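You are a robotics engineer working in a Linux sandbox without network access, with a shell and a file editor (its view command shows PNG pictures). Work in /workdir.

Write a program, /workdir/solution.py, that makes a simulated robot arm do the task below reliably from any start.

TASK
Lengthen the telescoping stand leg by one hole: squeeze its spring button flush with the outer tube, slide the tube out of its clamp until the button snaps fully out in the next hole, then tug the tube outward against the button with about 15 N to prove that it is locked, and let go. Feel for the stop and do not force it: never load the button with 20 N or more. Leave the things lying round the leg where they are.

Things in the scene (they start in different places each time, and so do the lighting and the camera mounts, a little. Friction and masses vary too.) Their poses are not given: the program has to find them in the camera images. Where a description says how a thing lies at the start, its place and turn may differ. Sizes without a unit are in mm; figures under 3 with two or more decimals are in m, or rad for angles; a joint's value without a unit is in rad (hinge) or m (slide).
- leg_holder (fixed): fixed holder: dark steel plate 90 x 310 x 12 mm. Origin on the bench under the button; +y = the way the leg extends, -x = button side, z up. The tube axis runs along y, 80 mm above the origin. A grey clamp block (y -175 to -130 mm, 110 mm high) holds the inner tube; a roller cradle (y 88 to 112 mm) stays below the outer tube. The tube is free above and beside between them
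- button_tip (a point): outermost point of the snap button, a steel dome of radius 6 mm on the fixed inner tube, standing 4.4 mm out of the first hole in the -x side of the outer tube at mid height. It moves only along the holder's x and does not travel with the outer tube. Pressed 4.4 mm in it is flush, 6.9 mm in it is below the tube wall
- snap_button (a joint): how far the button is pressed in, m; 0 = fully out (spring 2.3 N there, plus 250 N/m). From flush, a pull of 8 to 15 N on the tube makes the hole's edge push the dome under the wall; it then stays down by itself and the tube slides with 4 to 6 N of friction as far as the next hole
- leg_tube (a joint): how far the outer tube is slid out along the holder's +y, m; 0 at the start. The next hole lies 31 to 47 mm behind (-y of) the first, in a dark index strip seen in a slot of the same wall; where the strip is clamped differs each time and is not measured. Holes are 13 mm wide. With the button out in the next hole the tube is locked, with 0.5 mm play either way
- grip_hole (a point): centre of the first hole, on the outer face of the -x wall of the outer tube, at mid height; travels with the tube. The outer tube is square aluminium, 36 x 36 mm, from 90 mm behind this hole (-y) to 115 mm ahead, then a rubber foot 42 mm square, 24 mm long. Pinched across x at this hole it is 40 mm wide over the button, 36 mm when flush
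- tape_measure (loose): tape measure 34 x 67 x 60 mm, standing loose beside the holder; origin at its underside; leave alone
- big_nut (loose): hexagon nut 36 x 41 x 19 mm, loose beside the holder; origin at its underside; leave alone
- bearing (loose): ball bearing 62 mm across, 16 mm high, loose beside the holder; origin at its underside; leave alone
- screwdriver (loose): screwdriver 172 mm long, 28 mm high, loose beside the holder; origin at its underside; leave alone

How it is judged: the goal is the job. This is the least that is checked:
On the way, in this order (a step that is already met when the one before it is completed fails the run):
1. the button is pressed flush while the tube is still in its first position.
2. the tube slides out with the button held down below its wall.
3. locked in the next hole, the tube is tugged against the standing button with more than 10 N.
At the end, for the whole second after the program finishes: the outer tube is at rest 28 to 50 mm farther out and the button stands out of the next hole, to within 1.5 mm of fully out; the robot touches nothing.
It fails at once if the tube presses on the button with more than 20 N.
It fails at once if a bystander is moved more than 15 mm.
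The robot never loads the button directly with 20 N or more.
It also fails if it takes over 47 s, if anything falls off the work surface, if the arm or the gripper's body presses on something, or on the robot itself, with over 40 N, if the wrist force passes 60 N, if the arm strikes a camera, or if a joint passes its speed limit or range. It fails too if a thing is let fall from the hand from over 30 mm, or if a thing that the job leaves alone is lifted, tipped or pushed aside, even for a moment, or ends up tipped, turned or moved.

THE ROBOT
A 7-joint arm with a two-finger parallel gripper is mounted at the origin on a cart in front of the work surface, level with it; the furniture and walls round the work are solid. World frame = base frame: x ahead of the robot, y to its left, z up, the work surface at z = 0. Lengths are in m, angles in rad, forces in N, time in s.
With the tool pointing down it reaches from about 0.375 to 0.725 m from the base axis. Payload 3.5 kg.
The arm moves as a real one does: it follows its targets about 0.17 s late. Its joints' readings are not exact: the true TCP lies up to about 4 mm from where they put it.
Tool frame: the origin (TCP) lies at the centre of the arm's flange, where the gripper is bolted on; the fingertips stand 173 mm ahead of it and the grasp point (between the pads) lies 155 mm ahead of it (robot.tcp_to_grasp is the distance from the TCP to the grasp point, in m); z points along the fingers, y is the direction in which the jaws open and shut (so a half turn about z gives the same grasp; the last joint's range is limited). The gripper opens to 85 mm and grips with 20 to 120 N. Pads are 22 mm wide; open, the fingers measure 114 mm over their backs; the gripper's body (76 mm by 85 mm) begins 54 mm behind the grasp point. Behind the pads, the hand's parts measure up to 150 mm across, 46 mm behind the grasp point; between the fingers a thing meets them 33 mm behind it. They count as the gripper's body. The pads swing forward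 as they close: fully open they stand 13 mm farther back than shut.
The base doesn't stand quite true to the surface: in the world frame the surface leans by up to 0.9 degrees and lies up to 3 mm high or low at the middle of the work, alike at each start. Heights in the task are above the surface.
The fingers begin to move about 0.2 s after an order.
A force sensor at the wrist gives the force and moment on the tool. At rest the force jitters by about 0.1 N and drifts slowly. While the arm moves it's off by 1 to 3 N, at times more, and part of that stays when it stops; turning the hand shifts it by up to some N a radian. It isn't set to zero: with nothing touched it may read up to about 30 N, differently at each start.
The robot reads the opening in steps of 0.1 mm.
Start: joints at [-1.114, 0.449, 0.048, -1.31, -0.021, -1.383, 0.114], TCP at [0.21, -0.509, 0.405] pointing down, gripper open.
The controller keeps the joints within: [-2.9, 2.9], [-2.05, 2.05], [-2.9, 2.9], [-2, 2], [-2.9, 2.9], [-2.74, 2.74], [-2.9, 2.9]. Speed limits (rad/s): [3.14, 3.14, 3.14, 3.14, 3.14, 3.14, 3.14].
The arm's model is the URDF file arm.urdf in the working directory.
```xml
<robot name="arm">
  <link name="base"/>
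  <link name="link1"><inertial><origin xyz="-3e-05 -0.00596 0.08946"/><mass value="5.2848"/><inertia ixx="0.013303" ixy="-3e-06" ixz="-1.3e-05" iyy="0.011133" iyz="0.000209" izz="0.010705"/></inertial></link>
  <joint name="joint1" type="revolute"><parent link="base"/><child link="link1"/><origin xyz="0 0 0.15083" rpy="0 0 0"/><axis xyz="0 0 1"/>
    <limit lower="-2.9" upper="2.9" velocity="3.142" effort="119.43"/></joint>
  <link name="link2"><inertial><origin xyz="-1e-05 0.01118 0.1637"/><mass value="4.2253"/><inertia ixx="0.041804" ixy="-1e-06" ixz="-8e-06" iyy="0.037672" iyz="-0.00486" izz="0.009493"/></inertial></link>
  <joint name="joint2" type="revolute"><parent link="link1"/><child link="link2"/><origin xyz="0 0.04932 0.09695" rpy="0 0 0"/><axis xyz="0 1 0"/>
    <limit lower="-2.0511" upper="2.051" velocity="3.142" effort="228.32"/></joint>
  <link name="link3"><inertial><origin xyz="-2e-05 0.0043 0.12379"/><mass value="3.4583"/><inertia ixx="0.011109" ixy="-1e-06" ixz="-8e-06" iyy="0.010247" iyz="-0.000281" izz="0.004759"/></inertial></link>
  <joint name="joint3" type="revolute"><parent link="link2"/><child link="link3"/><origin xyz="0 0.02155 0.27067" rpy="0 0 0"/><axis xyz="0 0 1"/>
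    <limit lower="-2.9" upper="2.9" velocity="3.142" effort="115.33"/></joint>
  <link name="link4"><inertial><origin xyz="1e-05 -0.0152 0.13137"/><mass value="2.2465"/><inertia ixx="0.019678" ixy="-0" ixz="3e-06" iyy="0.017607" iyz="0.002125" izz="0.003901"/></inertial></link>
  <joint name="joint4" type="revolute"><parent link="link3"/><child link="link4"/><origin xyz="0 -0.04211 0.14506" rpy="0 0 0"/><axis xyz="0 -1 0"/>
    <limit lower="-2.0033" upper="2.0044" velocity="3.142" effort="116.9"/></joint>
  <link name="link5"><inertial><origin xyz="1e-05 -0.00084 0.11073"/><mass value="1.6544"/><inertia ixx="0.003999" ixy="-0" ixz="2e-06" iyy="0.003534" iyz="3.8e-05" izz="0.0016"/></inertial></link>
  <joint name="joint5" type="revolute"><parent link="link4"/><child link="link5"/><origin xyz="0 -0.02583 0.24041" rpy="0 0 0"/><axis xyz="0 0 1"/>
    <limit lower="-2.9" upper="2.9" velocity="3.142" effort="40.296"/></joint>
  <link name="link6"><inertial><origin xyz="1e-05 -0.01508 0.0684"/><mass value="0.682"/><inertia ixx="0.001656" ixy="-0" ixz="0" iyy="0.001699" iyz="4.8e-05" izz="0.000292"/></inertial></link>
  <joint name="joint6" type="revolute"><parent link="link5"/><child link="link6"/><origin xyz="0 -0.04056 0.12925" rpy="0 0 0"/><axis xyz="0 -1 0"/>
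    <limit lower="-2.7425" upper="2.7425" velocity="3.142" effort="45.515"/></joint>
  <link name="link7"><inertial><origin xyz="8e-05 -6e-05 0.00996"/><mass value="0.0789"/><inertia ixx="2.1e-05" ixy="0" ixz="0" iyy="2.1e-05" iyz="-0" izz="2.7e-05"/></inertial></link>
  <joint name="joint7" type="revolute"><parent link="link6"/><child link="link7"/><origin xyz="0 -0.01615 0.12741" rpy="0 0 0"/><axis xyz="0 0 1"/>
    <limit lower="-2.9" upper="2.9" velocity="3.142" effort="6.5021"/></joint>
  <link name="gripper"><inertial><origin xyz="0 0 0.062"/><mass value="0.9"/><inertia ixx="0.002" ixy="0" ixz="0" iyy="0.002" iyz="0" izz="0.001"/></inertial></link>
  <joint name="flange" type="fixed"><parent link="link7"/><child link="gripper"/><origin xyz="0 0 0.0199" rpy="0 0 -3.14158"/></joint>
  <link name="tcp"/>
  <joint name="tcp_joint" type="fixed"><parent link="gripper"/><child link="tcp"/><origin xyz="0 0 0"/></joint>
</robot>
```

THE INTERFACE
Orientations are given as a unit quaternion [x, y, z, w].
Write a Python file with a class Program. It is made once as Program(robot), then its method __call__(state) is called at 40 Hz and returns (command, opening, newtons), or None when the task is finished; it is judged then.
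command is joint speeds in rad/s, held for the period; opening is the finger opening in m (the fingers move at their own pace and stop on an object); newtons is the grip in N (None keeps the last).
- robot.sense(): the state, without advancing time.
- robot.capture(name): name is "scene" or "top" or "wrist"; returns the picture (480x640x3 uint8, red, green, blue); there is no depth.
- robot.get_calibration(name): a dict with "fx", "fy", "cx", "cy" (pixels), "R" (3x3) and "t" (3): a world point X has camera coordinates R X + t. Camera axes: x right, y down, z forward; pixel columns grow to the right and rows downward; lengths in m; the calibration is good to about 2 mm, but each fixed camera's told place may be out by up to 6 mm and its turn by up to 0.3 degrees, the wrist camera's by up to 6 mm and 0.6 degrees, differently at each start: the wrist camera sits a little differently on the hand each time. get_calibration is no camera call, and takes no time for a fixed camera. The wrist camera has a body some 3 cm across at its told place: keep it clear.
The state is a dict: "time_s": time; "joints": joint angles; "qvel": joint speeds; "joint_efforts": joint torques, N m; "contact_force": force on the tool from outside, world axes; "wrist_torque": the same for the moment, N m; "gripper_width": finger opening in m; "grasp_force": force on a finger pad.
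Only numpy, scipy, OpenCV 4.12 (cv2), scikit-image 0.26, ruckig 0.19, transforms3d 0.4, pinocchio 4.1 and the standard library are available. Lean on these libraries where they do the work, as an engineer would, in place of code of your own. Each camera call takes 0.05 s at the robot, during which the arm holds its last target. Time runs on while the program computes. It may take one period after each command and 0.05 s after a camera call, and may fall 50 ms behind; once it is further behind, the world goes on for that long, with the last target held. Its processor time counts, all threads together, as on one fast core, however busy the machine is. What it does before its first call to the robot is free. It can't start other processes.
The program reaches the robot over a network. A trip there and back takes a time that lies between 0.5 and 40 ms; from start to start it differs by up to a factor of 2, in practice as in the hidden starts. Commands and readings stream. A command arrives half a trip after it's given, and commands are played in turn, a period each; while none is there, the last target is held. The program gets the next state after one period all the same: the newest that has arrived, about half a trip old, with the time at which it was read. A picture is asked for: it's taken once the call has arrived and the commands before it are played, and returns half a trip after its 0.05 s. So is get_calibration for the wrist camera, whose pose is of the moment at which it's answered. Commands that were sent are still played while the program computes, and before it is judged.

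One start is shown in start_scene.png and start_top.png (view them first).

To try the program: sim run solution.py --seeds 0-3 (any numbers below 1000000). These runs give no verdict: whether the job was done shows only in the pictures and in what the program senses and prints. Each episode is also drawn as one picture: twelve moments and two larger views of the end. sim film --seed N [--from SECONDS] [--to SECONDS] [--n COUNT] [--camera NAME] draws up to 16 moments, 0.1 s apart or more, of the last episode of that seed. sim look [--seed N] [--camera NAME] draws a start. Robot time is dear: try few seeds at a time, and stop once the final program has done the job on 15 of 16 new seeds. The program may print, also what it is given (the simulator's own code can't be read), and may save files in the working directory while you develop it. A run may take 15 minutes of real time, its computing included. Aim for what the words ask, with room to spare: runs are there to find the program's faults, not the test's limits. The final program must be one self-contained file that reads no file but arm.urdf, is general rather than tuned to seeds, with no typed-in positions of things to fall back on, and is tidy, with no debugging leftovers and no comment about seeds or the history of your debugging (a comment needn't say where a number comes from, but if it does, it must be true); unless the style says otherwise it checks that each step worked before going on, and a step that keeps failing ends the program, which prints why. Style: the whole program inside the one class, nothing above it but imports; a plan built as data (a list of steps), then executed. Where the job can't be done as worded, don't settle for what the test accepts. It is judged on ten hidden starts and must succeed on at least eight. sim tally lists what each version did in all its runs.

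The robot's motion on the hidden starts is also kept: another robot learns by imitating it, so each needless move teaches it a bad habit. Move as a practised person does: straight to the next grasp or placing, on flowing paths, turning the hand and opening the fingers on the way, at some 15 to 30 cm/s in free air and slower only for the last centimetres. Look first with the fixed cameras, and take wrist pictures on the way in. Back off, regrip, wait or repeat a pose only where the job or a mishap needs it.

View /workdir/start_scene.png

View /workdir/start_top.png

```bash
cd /workdir; ls -la; sim --help; sim run --help; sim look --help; sim film --help; nproc; which python python3
```

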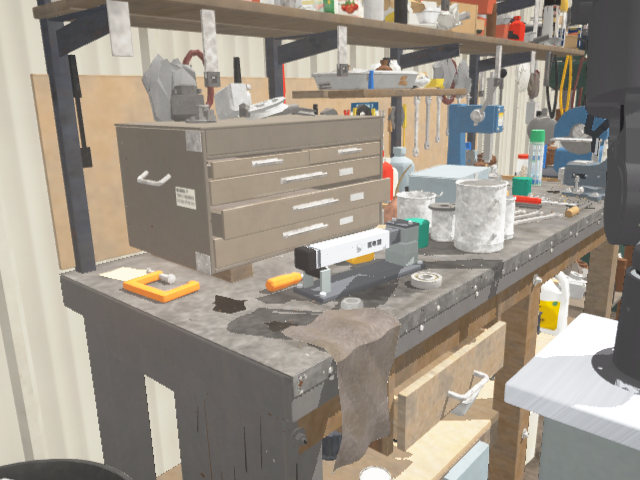

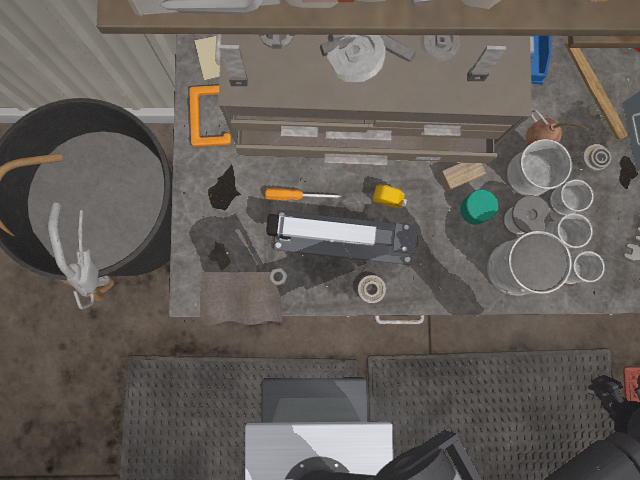

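```text
total 904
drwxr-xr-x  3 agent agent   4096 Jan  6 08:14 .
drwxr-xr-x 23 root  root    4096 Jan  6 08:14 ..
-rw-r--r--  1 agent agent   3477 Jan  1  1970 arm.urdf
drwxr-xr-x  2 agent agent   4096 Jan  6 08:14 pics
-rw-r--r--  1 agent agent 420065 Jan  1  1970 start_scene.png
-rw-r--r--  1 agent agent 485806 Jan  1  1970 start_top.png
usage: sim [-h] {run,look,film,tally} ...

positional arguments:
  {run,look,film,tally}

options:
  -h, --help            show this help message and exit
usage: sim run [-h] [--seeds SEEDS] [--film] program

positional arguments:
  program

options:
  -h, --help     show this help message and exit
  --seeds SEEDS
  --film
usage: sim look [-h] [--seed SEED] [--camera CAMERA]

options:
  -h, --help       show this help message and exit
  --seed SEED
  --camera CAMERA
usage: sim film [-h] [--seed SEED] [--from START] [--to STOP] [--n N]
                [--camera CAMERA]

options:
  -h, --help       show this help message and exit
  --seed SEED
  --from START
  --to STOP
  --n N
  --camera CAMERA
4
/bin/python
/bin/python3
```

```bash
cd /workdir; ls pics; mkdir -p d; cat > probe.py <<'E'
import numpy as np, cv2, pickle, time, os, glob
class Program:
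    def __init__(s, robot):
        s.r=robot
        n=len(glob.glob('d/start_*.pkl'))
        d={}
        for c in ('scene','top','wrist'):
            d[c]=(robot.capture(c),robot.get_calibration(c))
            print(c,d[c][1])
        d['st']=robot.sense(); print(d['st'], robot.tcp_to_grasp, [a for a in dir(robot) if a[0]!='_'])
        pickle.dump(d,open('d/start_%d.pkl'%n,'wb'))
    def __call__(s,st): return None
E
sim run probe.py --seeds 0-1; ls d pics; for s in 2 3; do sim look --seed $s; done
```

```text
seed 0: ran (1.49 s)
  peaks (forces smoothed over 0.04 s; joint_speed as a share of its limit): {'wrist_N': 0.01, 'joint_speed': 0.0}
  printed:
    scene {'fx': 549.1106800549259, 'fy': 549.1106800549259, 'cx': 324.6351855586429, 'cy': 242.2410206816661, 'R': array([[-0.77532855, -0.63134133, -0.01654607],
           [-0.14652025,  0.20529698, -0.96766986],
           [ 0.61432683, -0.74783773, -0.2516769 ]]), 't': array([0.43146599, 0.15377092, 0.75123516])}
    top {'fx': 615.0776195175748, 'fy': 615.0776195175748, 'cx': 320.6671935115083, 'cy': 229.56726957001345, 'R': array([[ 0.00265855, -0.99995   ,  0.00963996],
           [-0.98940042, -0.00402988, -0.14515702],
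           [ 0.14518861, -0.00915187, -0.98936167]]), 't': array([0.02418367, 0.59823623, 1.30589135])}
    wrist {'fx': 439.38708251001634, 'fy': 439.38708251001634, 'cx': 329.2869425940055, 'cy': 235.32209204514587, 'R': array([[-0.92502718, -0.37988918, -0.00298819],
           [-0.36274912,  0.88089983,  0.30402065],
           [-0.11286186,  0.28231133, -0.95266075]]), 't': array([-0.0107222 ,  0.48509434,  0.54816385])}
    {'time_s': 0.1917, 'joints': array([-1.11559342,  0.44891144,  0.05049096, -1.30993258, -0.02117258,
           -1.38141438,  0.11436747]), 'qvel': array([-5.12049451e-04, -4.56753906e-04, -2.87402256e-05, -3.50581600e-04,
            6.20928513e-04, -6.34803398e-04,  2.28005076e-04]), 'joint_efforts': array([ 2.92534856e-01, -4.03945533e+01, -2.14890070e+00,  1.76979251e+01,
           -1.58315117e+00,  1.45054324e-02,  2.03610199e-02]), 'contact_force': array([  3.92048378,   7.50667036, -12.50844744]), 'wrist_torque': array([ 0.24545334, -0.01193596,  0.06811669]), 'grasp_force': 0.0, 'gripper_width': 0.085407} 0.1547 ['MotionError', 'capture', 'get_calibration', 'sense', 'tcp_to_grasp']
seed 1: ran (1.49 s)
  peaks (forces smoothed over 0.04 s; joint_speed as a share of its limit): {'wrist_N': 0.01, 'joint_speed': 0.0}
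  printed:
    scene {'fx': 549.1106800549259, 'fy': 549.1106800549259, 'cx': 324.6351855586429, 'cy': 242.2410206816661, 'R': array([[-0.7536805 , -0.65722667,  0.00433802],
           [-0.1722674 ,  0.19117097, -0.96632169],
           [ 0.63426308, -0.72904511, -0.25730056]]), 't': array([0.4715827 , 0.16357729, 0.74395147])}
    top {'fx': 615.0776195175748, 'fy': 615.0776195175748, 'cx': 320.6671935115083, 'cy': 229.56726957001345, 'R': array([[-0.01912062, -0.99974684,  0.0118596 ],
           [-0.99249089,  0.01754584, -0.12105364],
           [ 0.12081491, -0.01408517, -0.99257512]]), 't': array([0.01920213, 0.56482576, 1.31582563])}
    wrist {'fx': 439.38708251001634, 'fy': 439.38708251001634, 'cx': 329.2869425940055, 'cy': 235.32209204514587, 'R': array([[-0.92502718, -0.37988918, -0.00298819],
           [-0.36274912,  0.88089983,  0.30402065],
           [-0.11286186,  0.28231133, -0.95266075]]), 't': array([-0.01072721,  0.48509391,  0.54816345])}
    {'time_s': 0.1917, 'joints': array([-1.11559645,  0.44891477,  0.05049097, -1.30993226, -0.02116545,
           -1.38140828,  0.11437409]), 'qvel': array([-0.00055886, -0.00054507,  0.00101121, -0.00051942, -0.001295  ,
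           -0.00017957,  0.00045585]), 'joint_efforts': array([ 3.54746199e-01, -4.03373385e+01, -2.16285464e+00,  1.76616767e+01,
           -1.55901352e+00,  3.01996356e-02, -3.19030038e-02]), 'contact_force': array([ 1.12095895, -7.12797949, -3.26707202]), 'wrist_torque': array([ 0.01718095, -0.00454298,  0.01565553]), 'grasp_force': 0.0, 'gripper_width': 0.085407} 0.1547 ['MotionError', 'capture', 'get_calibration', 'sense', 'tcp_to_grasp']
2 run
d:
start_0.pkl

pics:
picture: /workdir/pics/look_1.png
picture: /workdir/pics/look_2.png
```

```bash
cd /workdir; ls -la d pics; cat > kin.py <<'E'
import numpy as np, pinocchio as pin, pickle
m=pin.buildModelFromUrdf('arm.urdf'); dd=m.createData(); fid=m.getFrameId('tcp')
def fk(q):
    pin.framesForwardKinematics(m,dd,np.array(q,float)); return dd.oMf[fid].homogeneous.copy()
E
python -c "
from kin import *
import cv2
np.set_printoptions(precision=4,suppress=True)
d=pickle.load(open('d/start_0.pkl','rb'))
T=fk(d['st']['joints']);print(T)
for c in ('scene','top','wrist'):
    k=d[c][1];print(c,-k['R'].T@k['t'])
k=d['wrist'][1];C=np.eye(4);C[:3,:3]=k['R'].T;C[:3,3]=-k['R'].T@k['t'];print(np.linalg.inv(T)@C)
a=cv2.resize(d['scene'][0][190:330,250:470],None,fx=5,fy=5,interpolation=cv2.INTER_CUBIC)
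b=cv2.resize(d['top'][0][170:310,230:450],None,fx=5,fy=5,interpolation=cv2.INTER_CUBIC)
cv2.imwrite('d/a.png',np.vstack([a,b])[:,:,::-1]);cv2.imwrite('d/w.png',d['wrist'][0][:,:,::-1])
"
```

View /workdir/d/a.png

View /workdir/d/w.png

View /workdir/pics/look_1.png

View /workdir/pics/look_2.png

```text
d:
total 2712
drwxr-xr-x 2 agent agent    4096 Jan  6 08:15 .
drwxr-xr-x 4 agent agent    4096 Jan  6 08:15 ..
-rw-r--r-- 1 agent agent 2766280 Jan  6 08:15 start_0.pkl

pics:
total 828
drwxr-xr-x 2 agent agent   4096 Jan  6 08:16 .
drwxr-xr-x 4 agent agent   4096 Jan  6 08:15 ..
-rw-r--r-- 1 agent agent 420257 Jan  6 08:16 look_1.png
-rw-r--r-- 1 agent agent 416493 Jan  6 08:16 look_2.png
[[ 0.3804 -0.9248  0.0019  0.2097]
 [-0.9248 -0.3804 -0.0011 -0.509 ]
 [ 0.0017 -0.0013 -1.      0.4045]
 [ 0.      0.      0.      1.    ]]
scene [-0.0883  0.821   0.3474]
top [0.402  0.0278 1.3742]
wrist [ 0.2279 -0.5861  0.3747]
[[-0.0006 -0.9521 -0.3057  0.0783]
 [ 1.     -0.     -0.0018  0.0126]
 [ 0.0017 -0.3057  0.9521  0.03  ]
 [ 0.      0.      0.      1.    ]]
```

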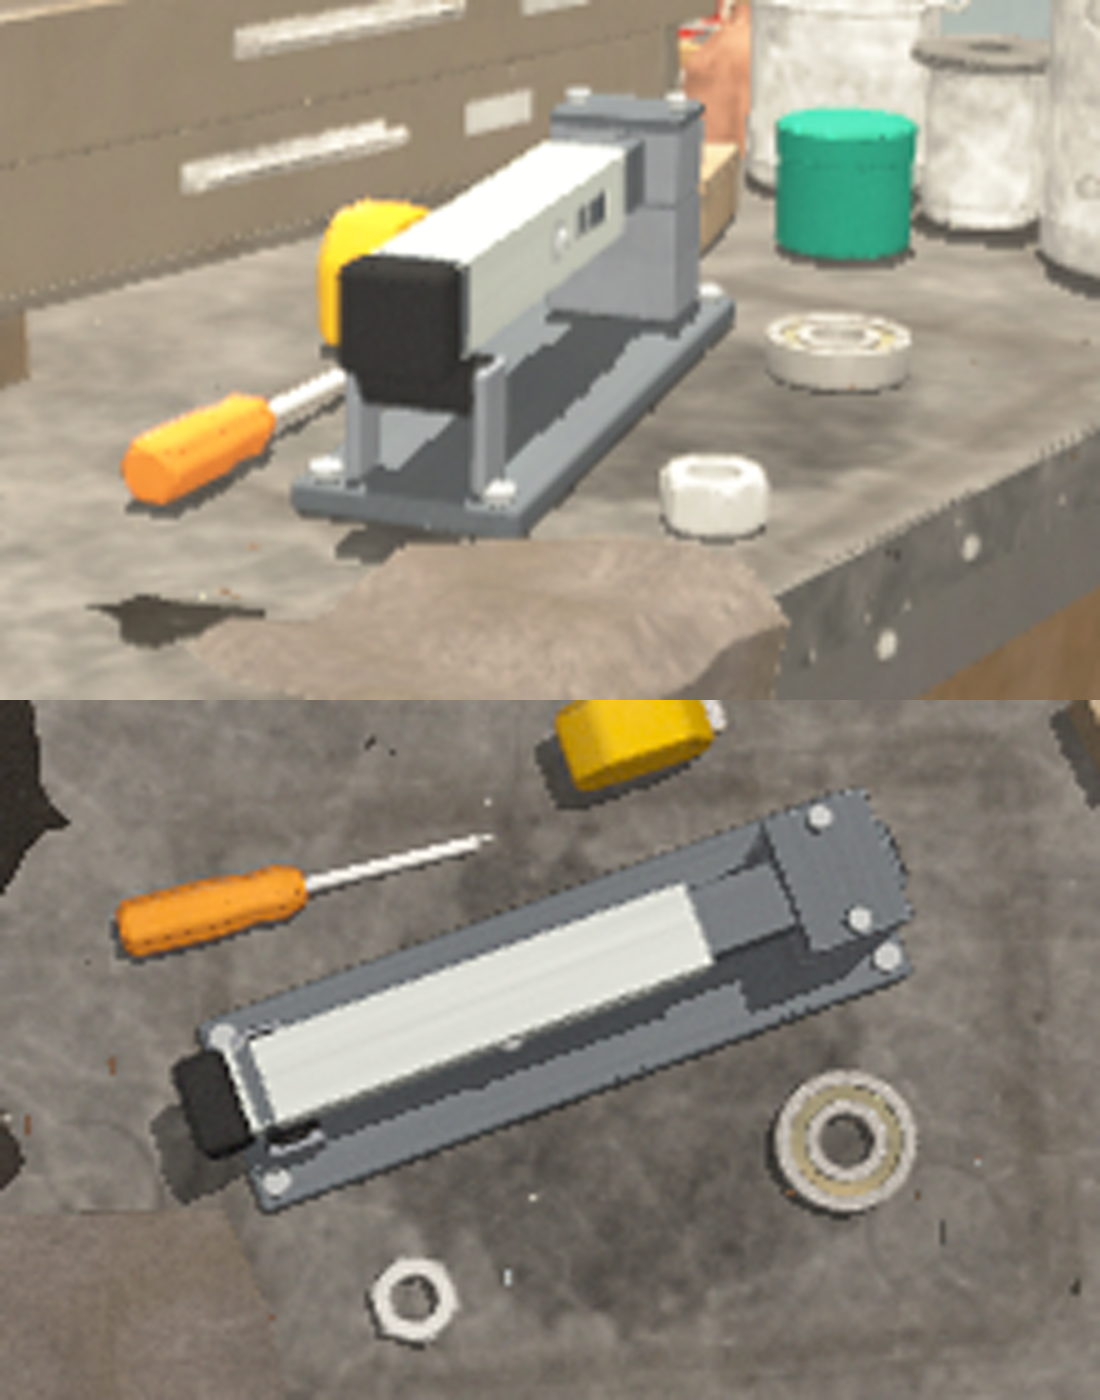

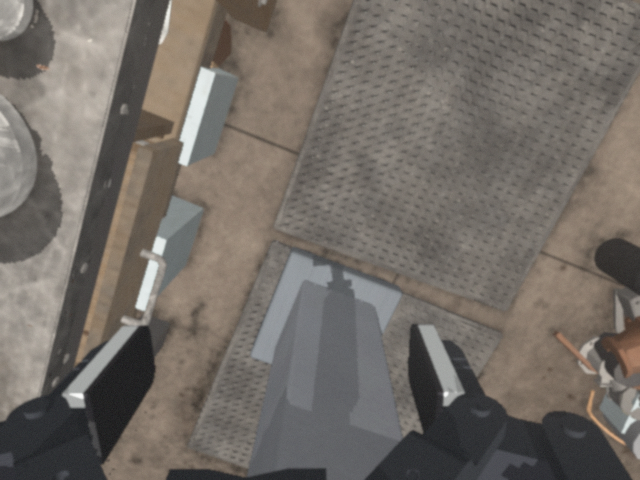

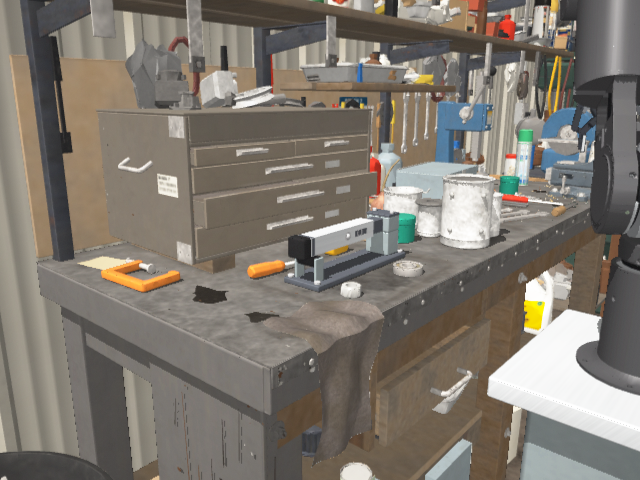

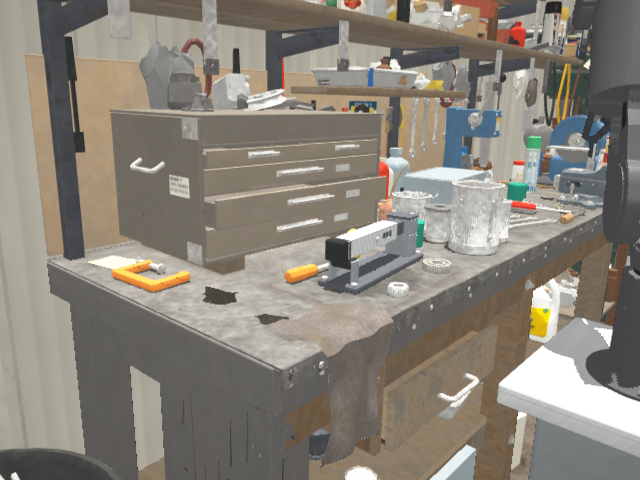

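```bash
cd /workdir; rm d/start_0.pkl; cat > probe.py <<'E'
import numpy as np, pickle
class Program:
    def __init__(s, robot):
        d={}
        for c in ('scene','top','wrist'):
            d[c]=(robot.capture(c),robot.get_calibration(c))
        d['st']=robot.sense()
        n='d/start_%05d.pkl'%int(abs(d['top'][1]['t'][0])*1e7%1e5); print(n)
        pickle.dump(d,open(n,'wb'))
    def __call__(s,st): return None
E
sim run probe.py --seeds 0-11 | grep -E 'seed|pkl' | paste - - | tee d/map.txt
python - <<'E'
import re,os,pickle,cv2,numpy as np
for l in open('d/map.txt'):
    s=re.search(r'seed (\d+)',l)[1]; os.rename(re.search(r'd/\S+pkl',l)[0],'d/s%02d.pkl'%int(s))
D=[pickle.load(open('d/s%02d.pkl'%i,'rb')) for i in range(12)]
t=[cv2.resize(d['top'][0][130:330,210:470],None,fx=1.6,fy=1.6) for d in D]
cv2.imwrite('d/a.png',np.vstack([np.hstack(t[i:i+4]) for i in (0,4,8)])[:,:,::-1])
t=[d['wrist'][0][290:480,20:540] for d in D]
cv2.imwrite('d/w.png',np.vstack([np.hstack(t[i:i+3]) for i in (0,3,6,9)])[:,:,::-1])
E
```

View /workdir/d/a.png

View /workdir/d/w.png

```text
seed 0: ran (1.49 s)	    d/start_41836.pkl
seed 1: ran (1.49 s)	    d/start_92021.pkl
seed 2: ran (1.48 s)	    d/start_10459.pkl
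seed 3: ran (1.49 s)	    d/start_05266.pkl
seed 4: ran (1.52 s)	    d/start_30632.pkl
seed 5: ran (1.51 s)	    d/start_16618.pkl
seed 6: ran (1.49 s)	    d/start_98396.pkl
seed 7: ran (1.49 s)	    d/start_21608.pkl
seed 8: ran (1.49 s)	    d/start_88510.pkl
seed 9: ran (1.51 s)	    d/start_39822.pkl
seed 10: ran (1.5 s)	    d/start_91333.pkl
seed 11: ran (1.48 s)	    d/start_96896.pkl
```

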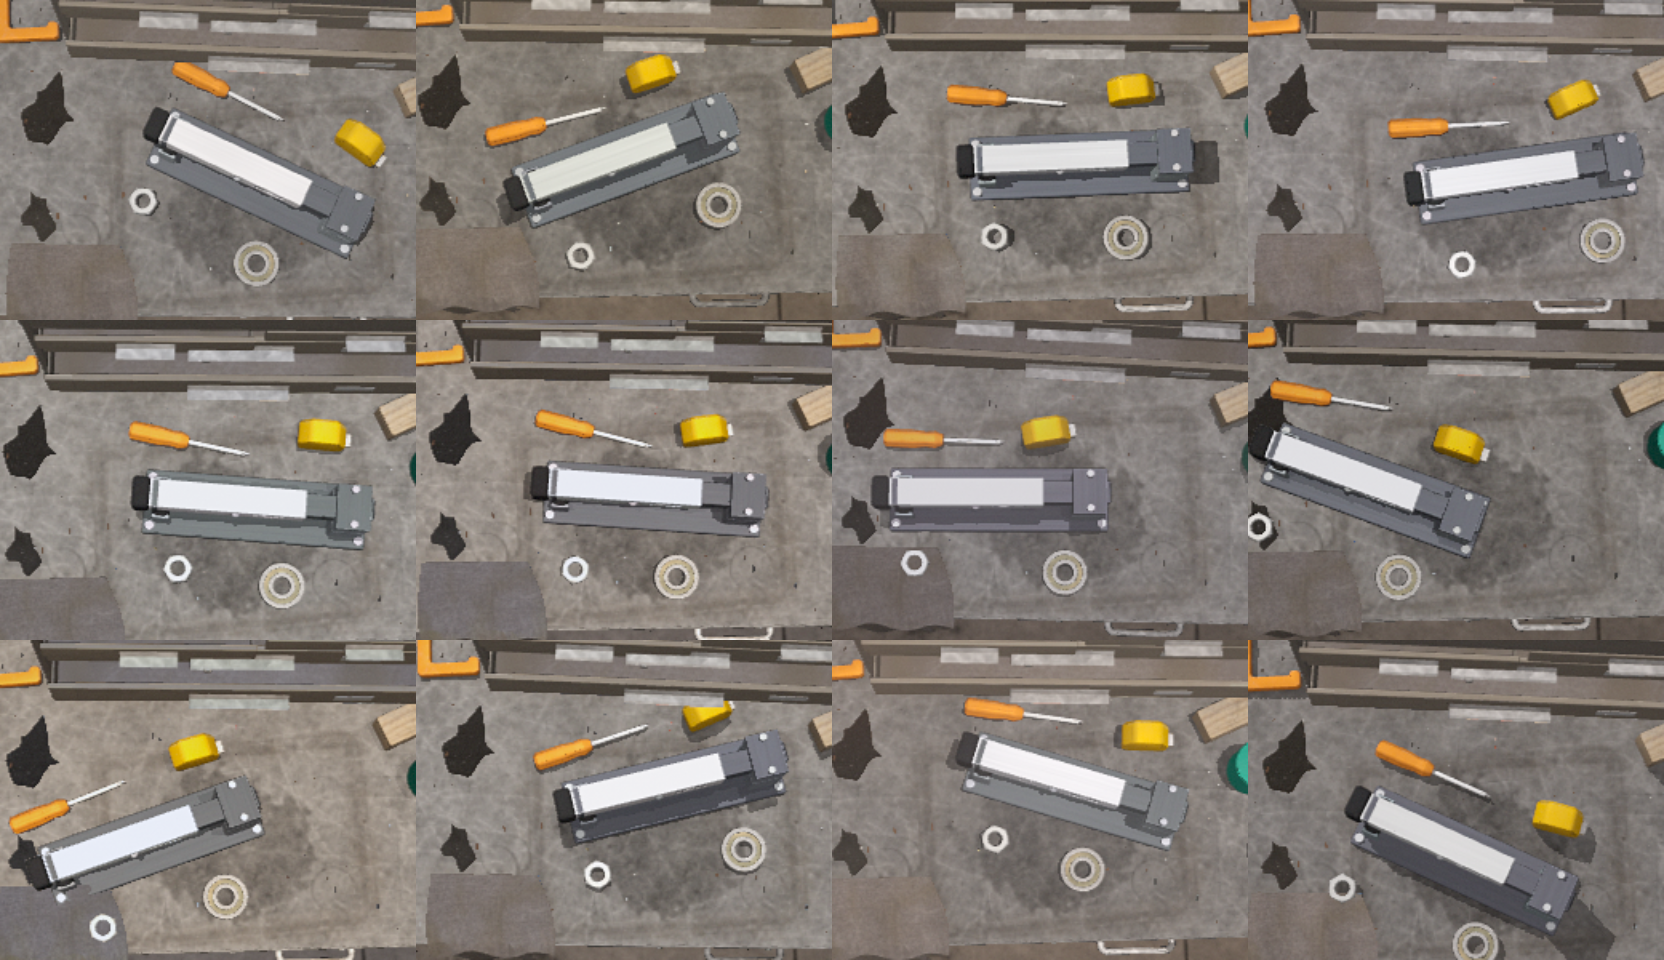

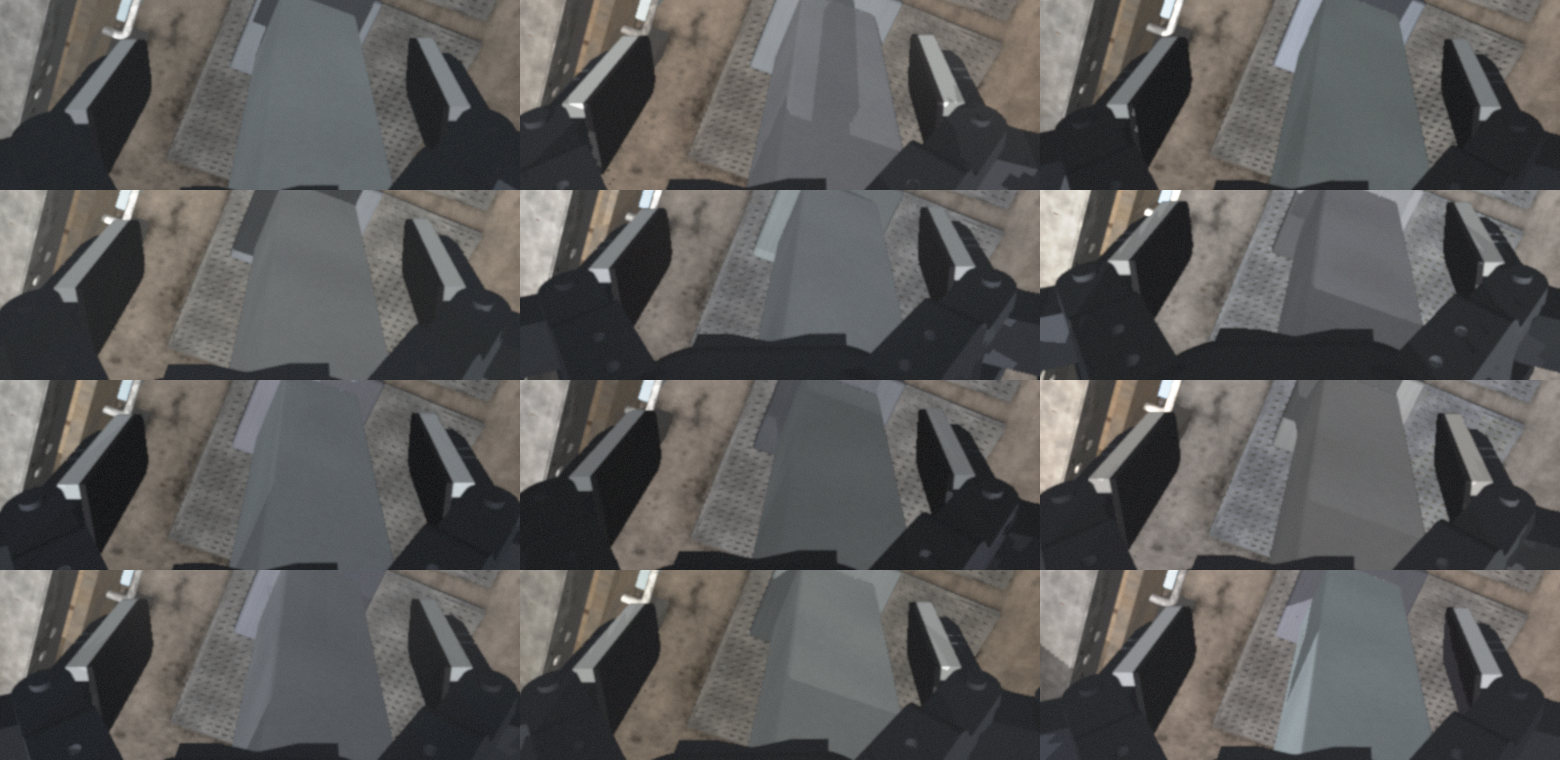

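```bash
cd /workdir; cat > top.py <<'E'
import numpy as np, cv2, pickle
from scipy.ndimage import map_coordinates
def proj(k,X):
    c=X@k['R'].T+k['t']; return np.stack([k['fx']*c[...,0]/c[...,2]+k['cx'],k['fy']*c[...,1]/c[...,2]+k['cy']],-1)
def back(k,uv,z):
    o=-k['R'].T@k['t']; d=np.c_[(uv[:,0]-k['cx'])/k['fx'],(uv[:,1]-k['cy'])/k['fy'],np.ones(len(uv))]@k['R']
    return o+d*((z-o[2])/d[:,2])[:,None]
def find(img,k):
    g=img.min(2); best=None
    for th in range(110,240,15):
        m=cv2.morphologyEx((g>th).astype(np.uint8),cv2.MORPH_OPEN,np.ones((5,5),np.uint8))
        for c in cv2.findContours(m,cv2.RETR_EXTERNAL,cv2.CHAIN_APPROX_SIMPLE)[0]:
            if len(c)<4: continue
            P=back(k,c[:,0].astype(float),.098)[:,:2].astype(np.float32)
            (x,y),(w,h),a=cv2.minAreaRect(P); a=np.radians(a)
            if w<h: w,h,a=h,w,a+np.pi/2
            e=abs(w-.195)/.02+abs(h-.036)/.008+(1-cv2.contourArea(P)/max(w*h,1e-9))/.15
            if best is None or e<best[0]: best=(e,x,y,a,w,h,th)
    return best
if __name__=='__main__':
  out=[]
  for i in range(12):
    d=pickle.load(open('d/s%02d.pkl'%i,'rb')); img,k=d['top']; b=find(img,k); print(i,np.round(b,4))
    e,x,y,a=b[:4]; u=np.array([np.cos(a),np.sin(a),0]); u*=np.sign(u[1]); v=np.array([u[1],-u[0],0])
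    S,T=np.meshgrid(np.arange(-.19,.16,.0005),np.arange(-.05,.05,.0005))
    uv=proj(k,np.array([x,y,.098])+S[...,None]*u+T[...,None]*v).astype(np.float32)
    out.append(cv2.remap(img,uv[...,0],uv[...,1],cv2.INTER_CUBIC))
  cv2.imwrite('d/a.png',np.vstack([np.hstack(out[i:i+2]) for i in range(0,12,2)])[:,:,::-1])
E
python top.py
```

View /workdir/d/a.png

```text
0 [ 5.1130e-01  5.8860e-01 -5.3600e-02  1.1338e+00  1.9440e-01  3.6000e-02
  2.0000e+02]
1 [ 6.9670e-01  5.5670e-01 -1.2000e-03  1.9032e+00  1.9350e-01  3.5100e-02
  1.8500e+02]
2 [ 5.4250e-01  5.7810e-01 -4.6500e-02  1.5839e+00  1.9450e-01  3.6600e-02
  1.7000e+02]
3 [ 4.9940e-01  5.5130e-01 -8.9700e-02  1.6991e+00  1.9460e-01  3.6100e-02
  1.8500e+02]
4 [ 5.1140e-01  5.6680e-01 -6.5300e-02  1.4623e+00  1.9420e-01  3.6200e-02
  1.7000e+02]
5 [ 5.3540e-01  5.6920e-01 -3.6200e-02  1.4828e+00  1.9450e-01  3.6300e-02
  1.7000e+02]
6 [3.6260e-01 5.5050e-01 5.6600e-02 1.5954e+00 1.9260e-01 3.4500e-02
 1.5500e+02]
7 [5.2430e-01 5.7930e-01 9.4400e-02 1.2067e+00 1.9440e-01 3.6100e-02
 1.7000e+02]
8 [5.2600e-01 5.2850e-01 7.6100e-02 1.8827e+00 1.9420e-01 3.6200e-02
 1.8500e+02]
9 [ 6.4750e-01  6.0580e-01 -4.7500e-02  1.8146e+00  1.9410e-01  3.6100e-02
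  2.0000e+02]
10 [ 6.1060e-01  6.0950e-01 -6.4900e-02  1.2521e+00  1.9440e-01  3.6300e-02
  1.8500e+02]
11 [ 5.3850e-01  5.3650e-01 -3.7000e-03  1.1484e+00  1.9410e-01  3.6200e-02
  1.5500e+02]
```

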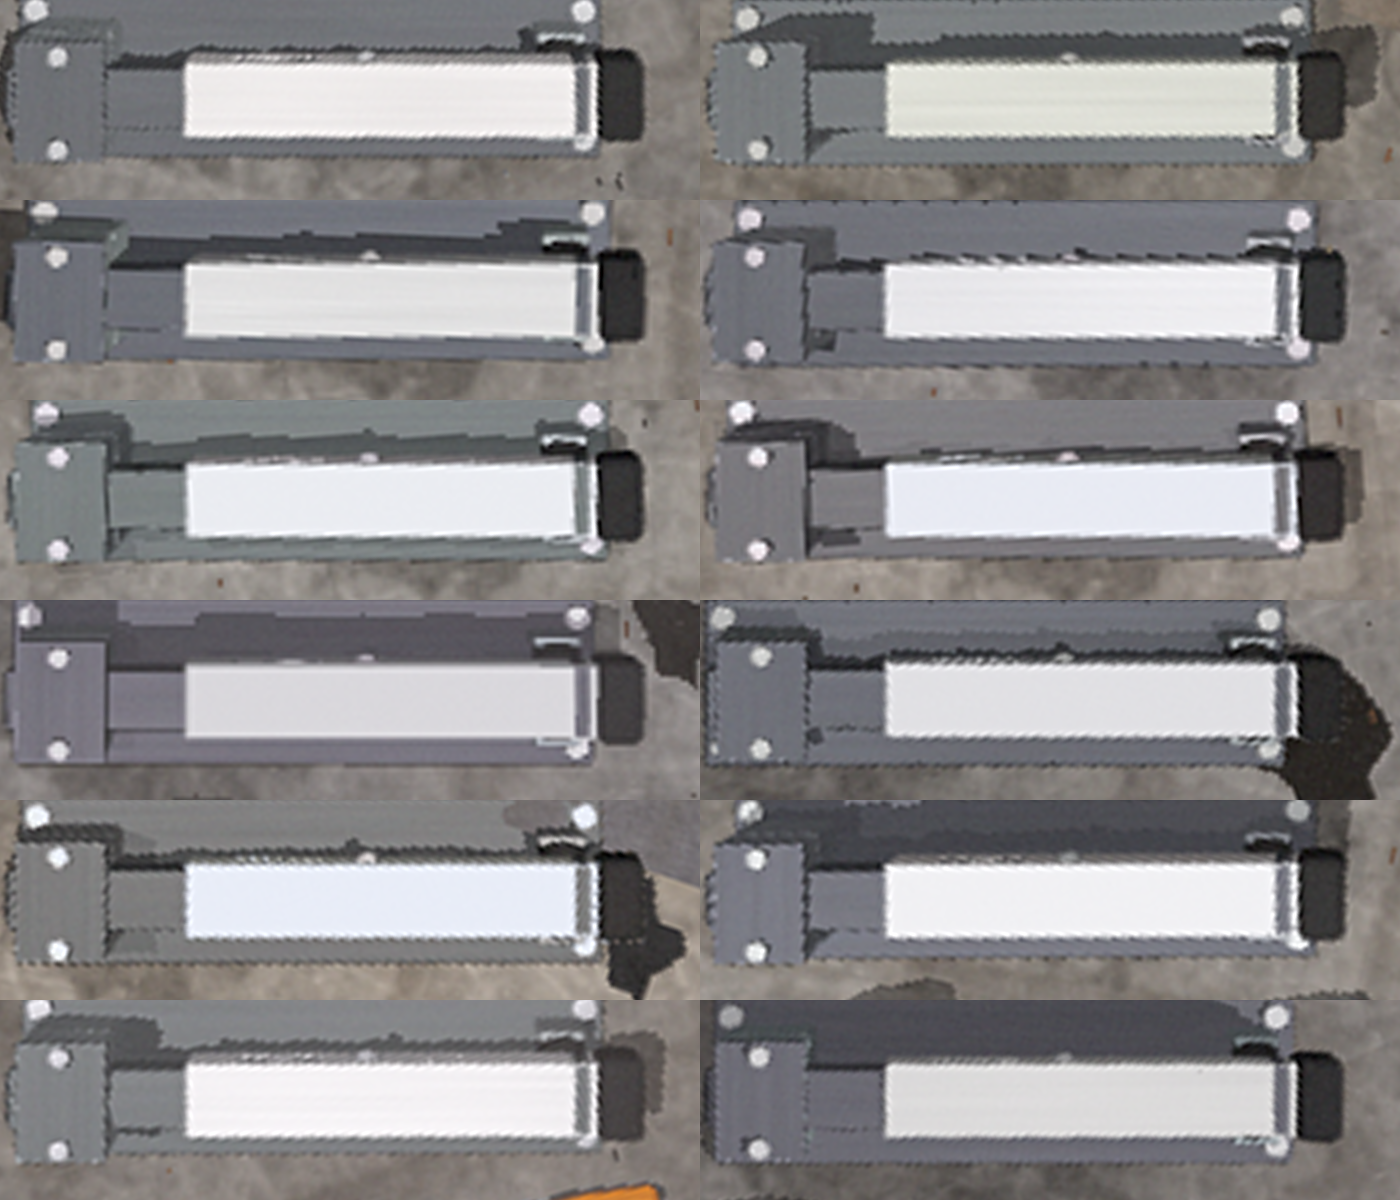

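```bash
cd /workdir; python - <<'E'
from top import *
d=pickle.load(open('d/s02.pkl','rb'))
cv2.imwrite('d/a.png',np.hstack([d['top'][0],d['scene'][0]])[:,:,::-1])
for z in (.12,.15,.18,.21): 
    p=back(d['top'][1],np.array([[540.,262]]),z); print(z,p,proj(d['scene'][1],p))
    p=back(d['top'][1],np.array([[355.,160]]),z); print('  drawer',p,proj(d['scene'][1],p))
E
cat > probe2.py <<'E'
import numpy as np, cv2, pickle, pinocchio as pin
from scipy.spatial.transform import Rotation as Rot
E
sed -n '3,/return best/p' top.py >> probe2.py
cat >> probe2.py <<'E'
class Program:
    def __init__(s, robot):
        s.r=robot; s.m=pin.buildModelFromUrdf('arm.urdf'); s.d=s.m.createData(); s.f=s.m.getFrameId('tcp')
        s.log=[]; s.pics=[]; s.g=s.run(); s.w=.085
    def fk(s,q):
        pin.framesForwardKinematics(s.m,s.d,q); T=s.d.oMf[s.f]; return T.translation+.155*T.rotation[:,2],T.rotation.copy()
    def step(s,p,R):
        q=s.q.copy()
        for i in range(3):
            p0,R0=s.fk(q); J=pin.computeFrameJacobian(s.m,s.d,q,s.f,pin.LOCAL_WORLD_ALIGNED)
            e=np.r_[(p-.155*R[:,2])-(p0-.155*R0[:,2]),pin.log3(R@R0.T)]
            Ji=np.linalg.pinv(J); n=np.zeros(7); n[[2,4]]=-.02*q[[2,4]]*(i==0)
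            q+=Ji@e+n-Ji@J@n
        v=(q-s.q)*40; s.q=q; return v,s.w,40
    def move(s,p,R,T):
        p0,R0=s.fk(s.q); w=pin.log3(R@R0.T); n=int(T*40)
        for i in range(1,n+20):
            t=min(i/n,1); a=t**3*(10-15*t+6*t*t)
            yield s.step(p0+a*(p-p0),pin.exp3(a*w)@R0)
    def pic(s):
        t0=s.r.sense()['time_s']; im=s.r.capture('wrist'); st=s.r.sense(); k=s.r.get_calibration('wrist'); print(t0,st['time_s'],s.r.sense()['time_s'])
        s.pics.append((im,k,st))
    def run(s):
        k=s.r.get_calibration('top'); e,x,y,a=find(s.r.capture('top'),k)[:4]; s.pic()
        u=np.array([np.cos(a),np.sin(a),0]); u*=np.sign(u[1]); v=np.array([u[1],-u[0],0]); z=np.array([0,0,1.])
        G=np.array([x,y,.08])-.007*u; R=np.c_[-u,-v,-z]
        s.q=s.st['joints'].copy()
        yield from s.move(G-.13*v+.15*z,R,2.5); s.pic()
        yield from s.move(G-.09*v+.1*z,R,.7); s.pic()
        yield from s.move(G-.05*v+.07*z,R,.7); s.pic()
        yield from s.move(G+.06*z,R,.7); s.pic()
        yield from s.move(G,R,1); s.pic()
        n='d/v_%05d.pkl'%int(abs(k['t'][0])*1e7%1e5); print(n,s.q)
        pickle.dump((s.pics,s.log,G,R),open(n,'wb'))
    def __call__(s,st):
        s.st=st; c=next(s.g,None); s.log.append((st,s.q.copy())); return c
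E
sim run probe2.py --seeds 0-1
python - <<'E'
import pickle,cv2,numpy as np
for n,o in (('41836','a'),('92021','w')):
    P=[p[0] for p in pickle.load(open('d/v_%s.pkl'%n,'rb'))[0]]
    cv2.imwrite('d/%s.png'%o,np.vstack([np.hstack(P[:3]),np.hstack(P[3:])])[:,:,::-1])
E
```

View /workdir/d/a.png

View /workdir/d/w.png

```text
0.12 [[ 0.48950447 -0.44221674  0.12      ]] [[466.39030314 193.22806599]]
  drawer [[ 0.71968345 -0.06345499  0.12      ]] [[292.11419132 202.11530658]]
0.15 [[ 0.48714131 -0.4313986   0.15      ]] [[466.22343859 181.70448287]]
  drawer [[ 0.71193895 -0.06149188  0.15      ]] [[294.00114292 189.21744031]]
0.18 [[ 0.48477815 -0.42058045  0.18      ]] [[466.05218833 169.87802464]]
  drawer [[ 0.70419446 -0.05952877  0.18      ]] [[295.93301798 176.01250905]]
0.21 [[ 0.482415   -0.40976231  0.21      ]] [[465.87637714 157.73659155]]
  drawer [[ 0.69644997 -0.05756567  0.21      ]] [[297.9114401  162.48941504]]
seed 0: ran (9.78 s)
  peaks (forces smoothed over 0.04 s; joint_speed as a share of its limit): {'wrist_N': 1.16, 'joint_speed': 0.52}
  printed:
    0.0583 0.125 0.1333
    3.1083 3.1667 3.1833
    4.3583 4.425 4.4333
    5.6083 5.6667 5.6833
    6.8583 6.925 6.9333
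    8.4083 8.475 8.4833
    d/v_41836.pkl [-0.02204613  0.6903562   0.01861168 -1.40532274 -0.01369447 -1.04603941
      2.00743772]
seed 1: ran (9.78 s)
  peaks (forces smoothed over 0.04 s; joint_speed as a share of its limit): {'wrist_N': 0.91, 'joint_speed': 0.31}
  printed:
    0.0583 0.125 0.1333
    3.1083 3.1667 3.1833
    4.3583 4.425 4.4333
    5.6083 5.675 5.6833
    6.8583 6.9167 6.9333
    8.4083 8.475 8.4833
    d/v_92021.pkl [ 0.06385267  0.62664958  0.02754853 -1.5196649  -0.01925305 -0.99554305
      1.33360491]
seed 0 drawn, picture: /workdir/pics/film_16_0.png
seed 1 drawn, picture: /workdir/pics/film_16_1.png
2 run
```

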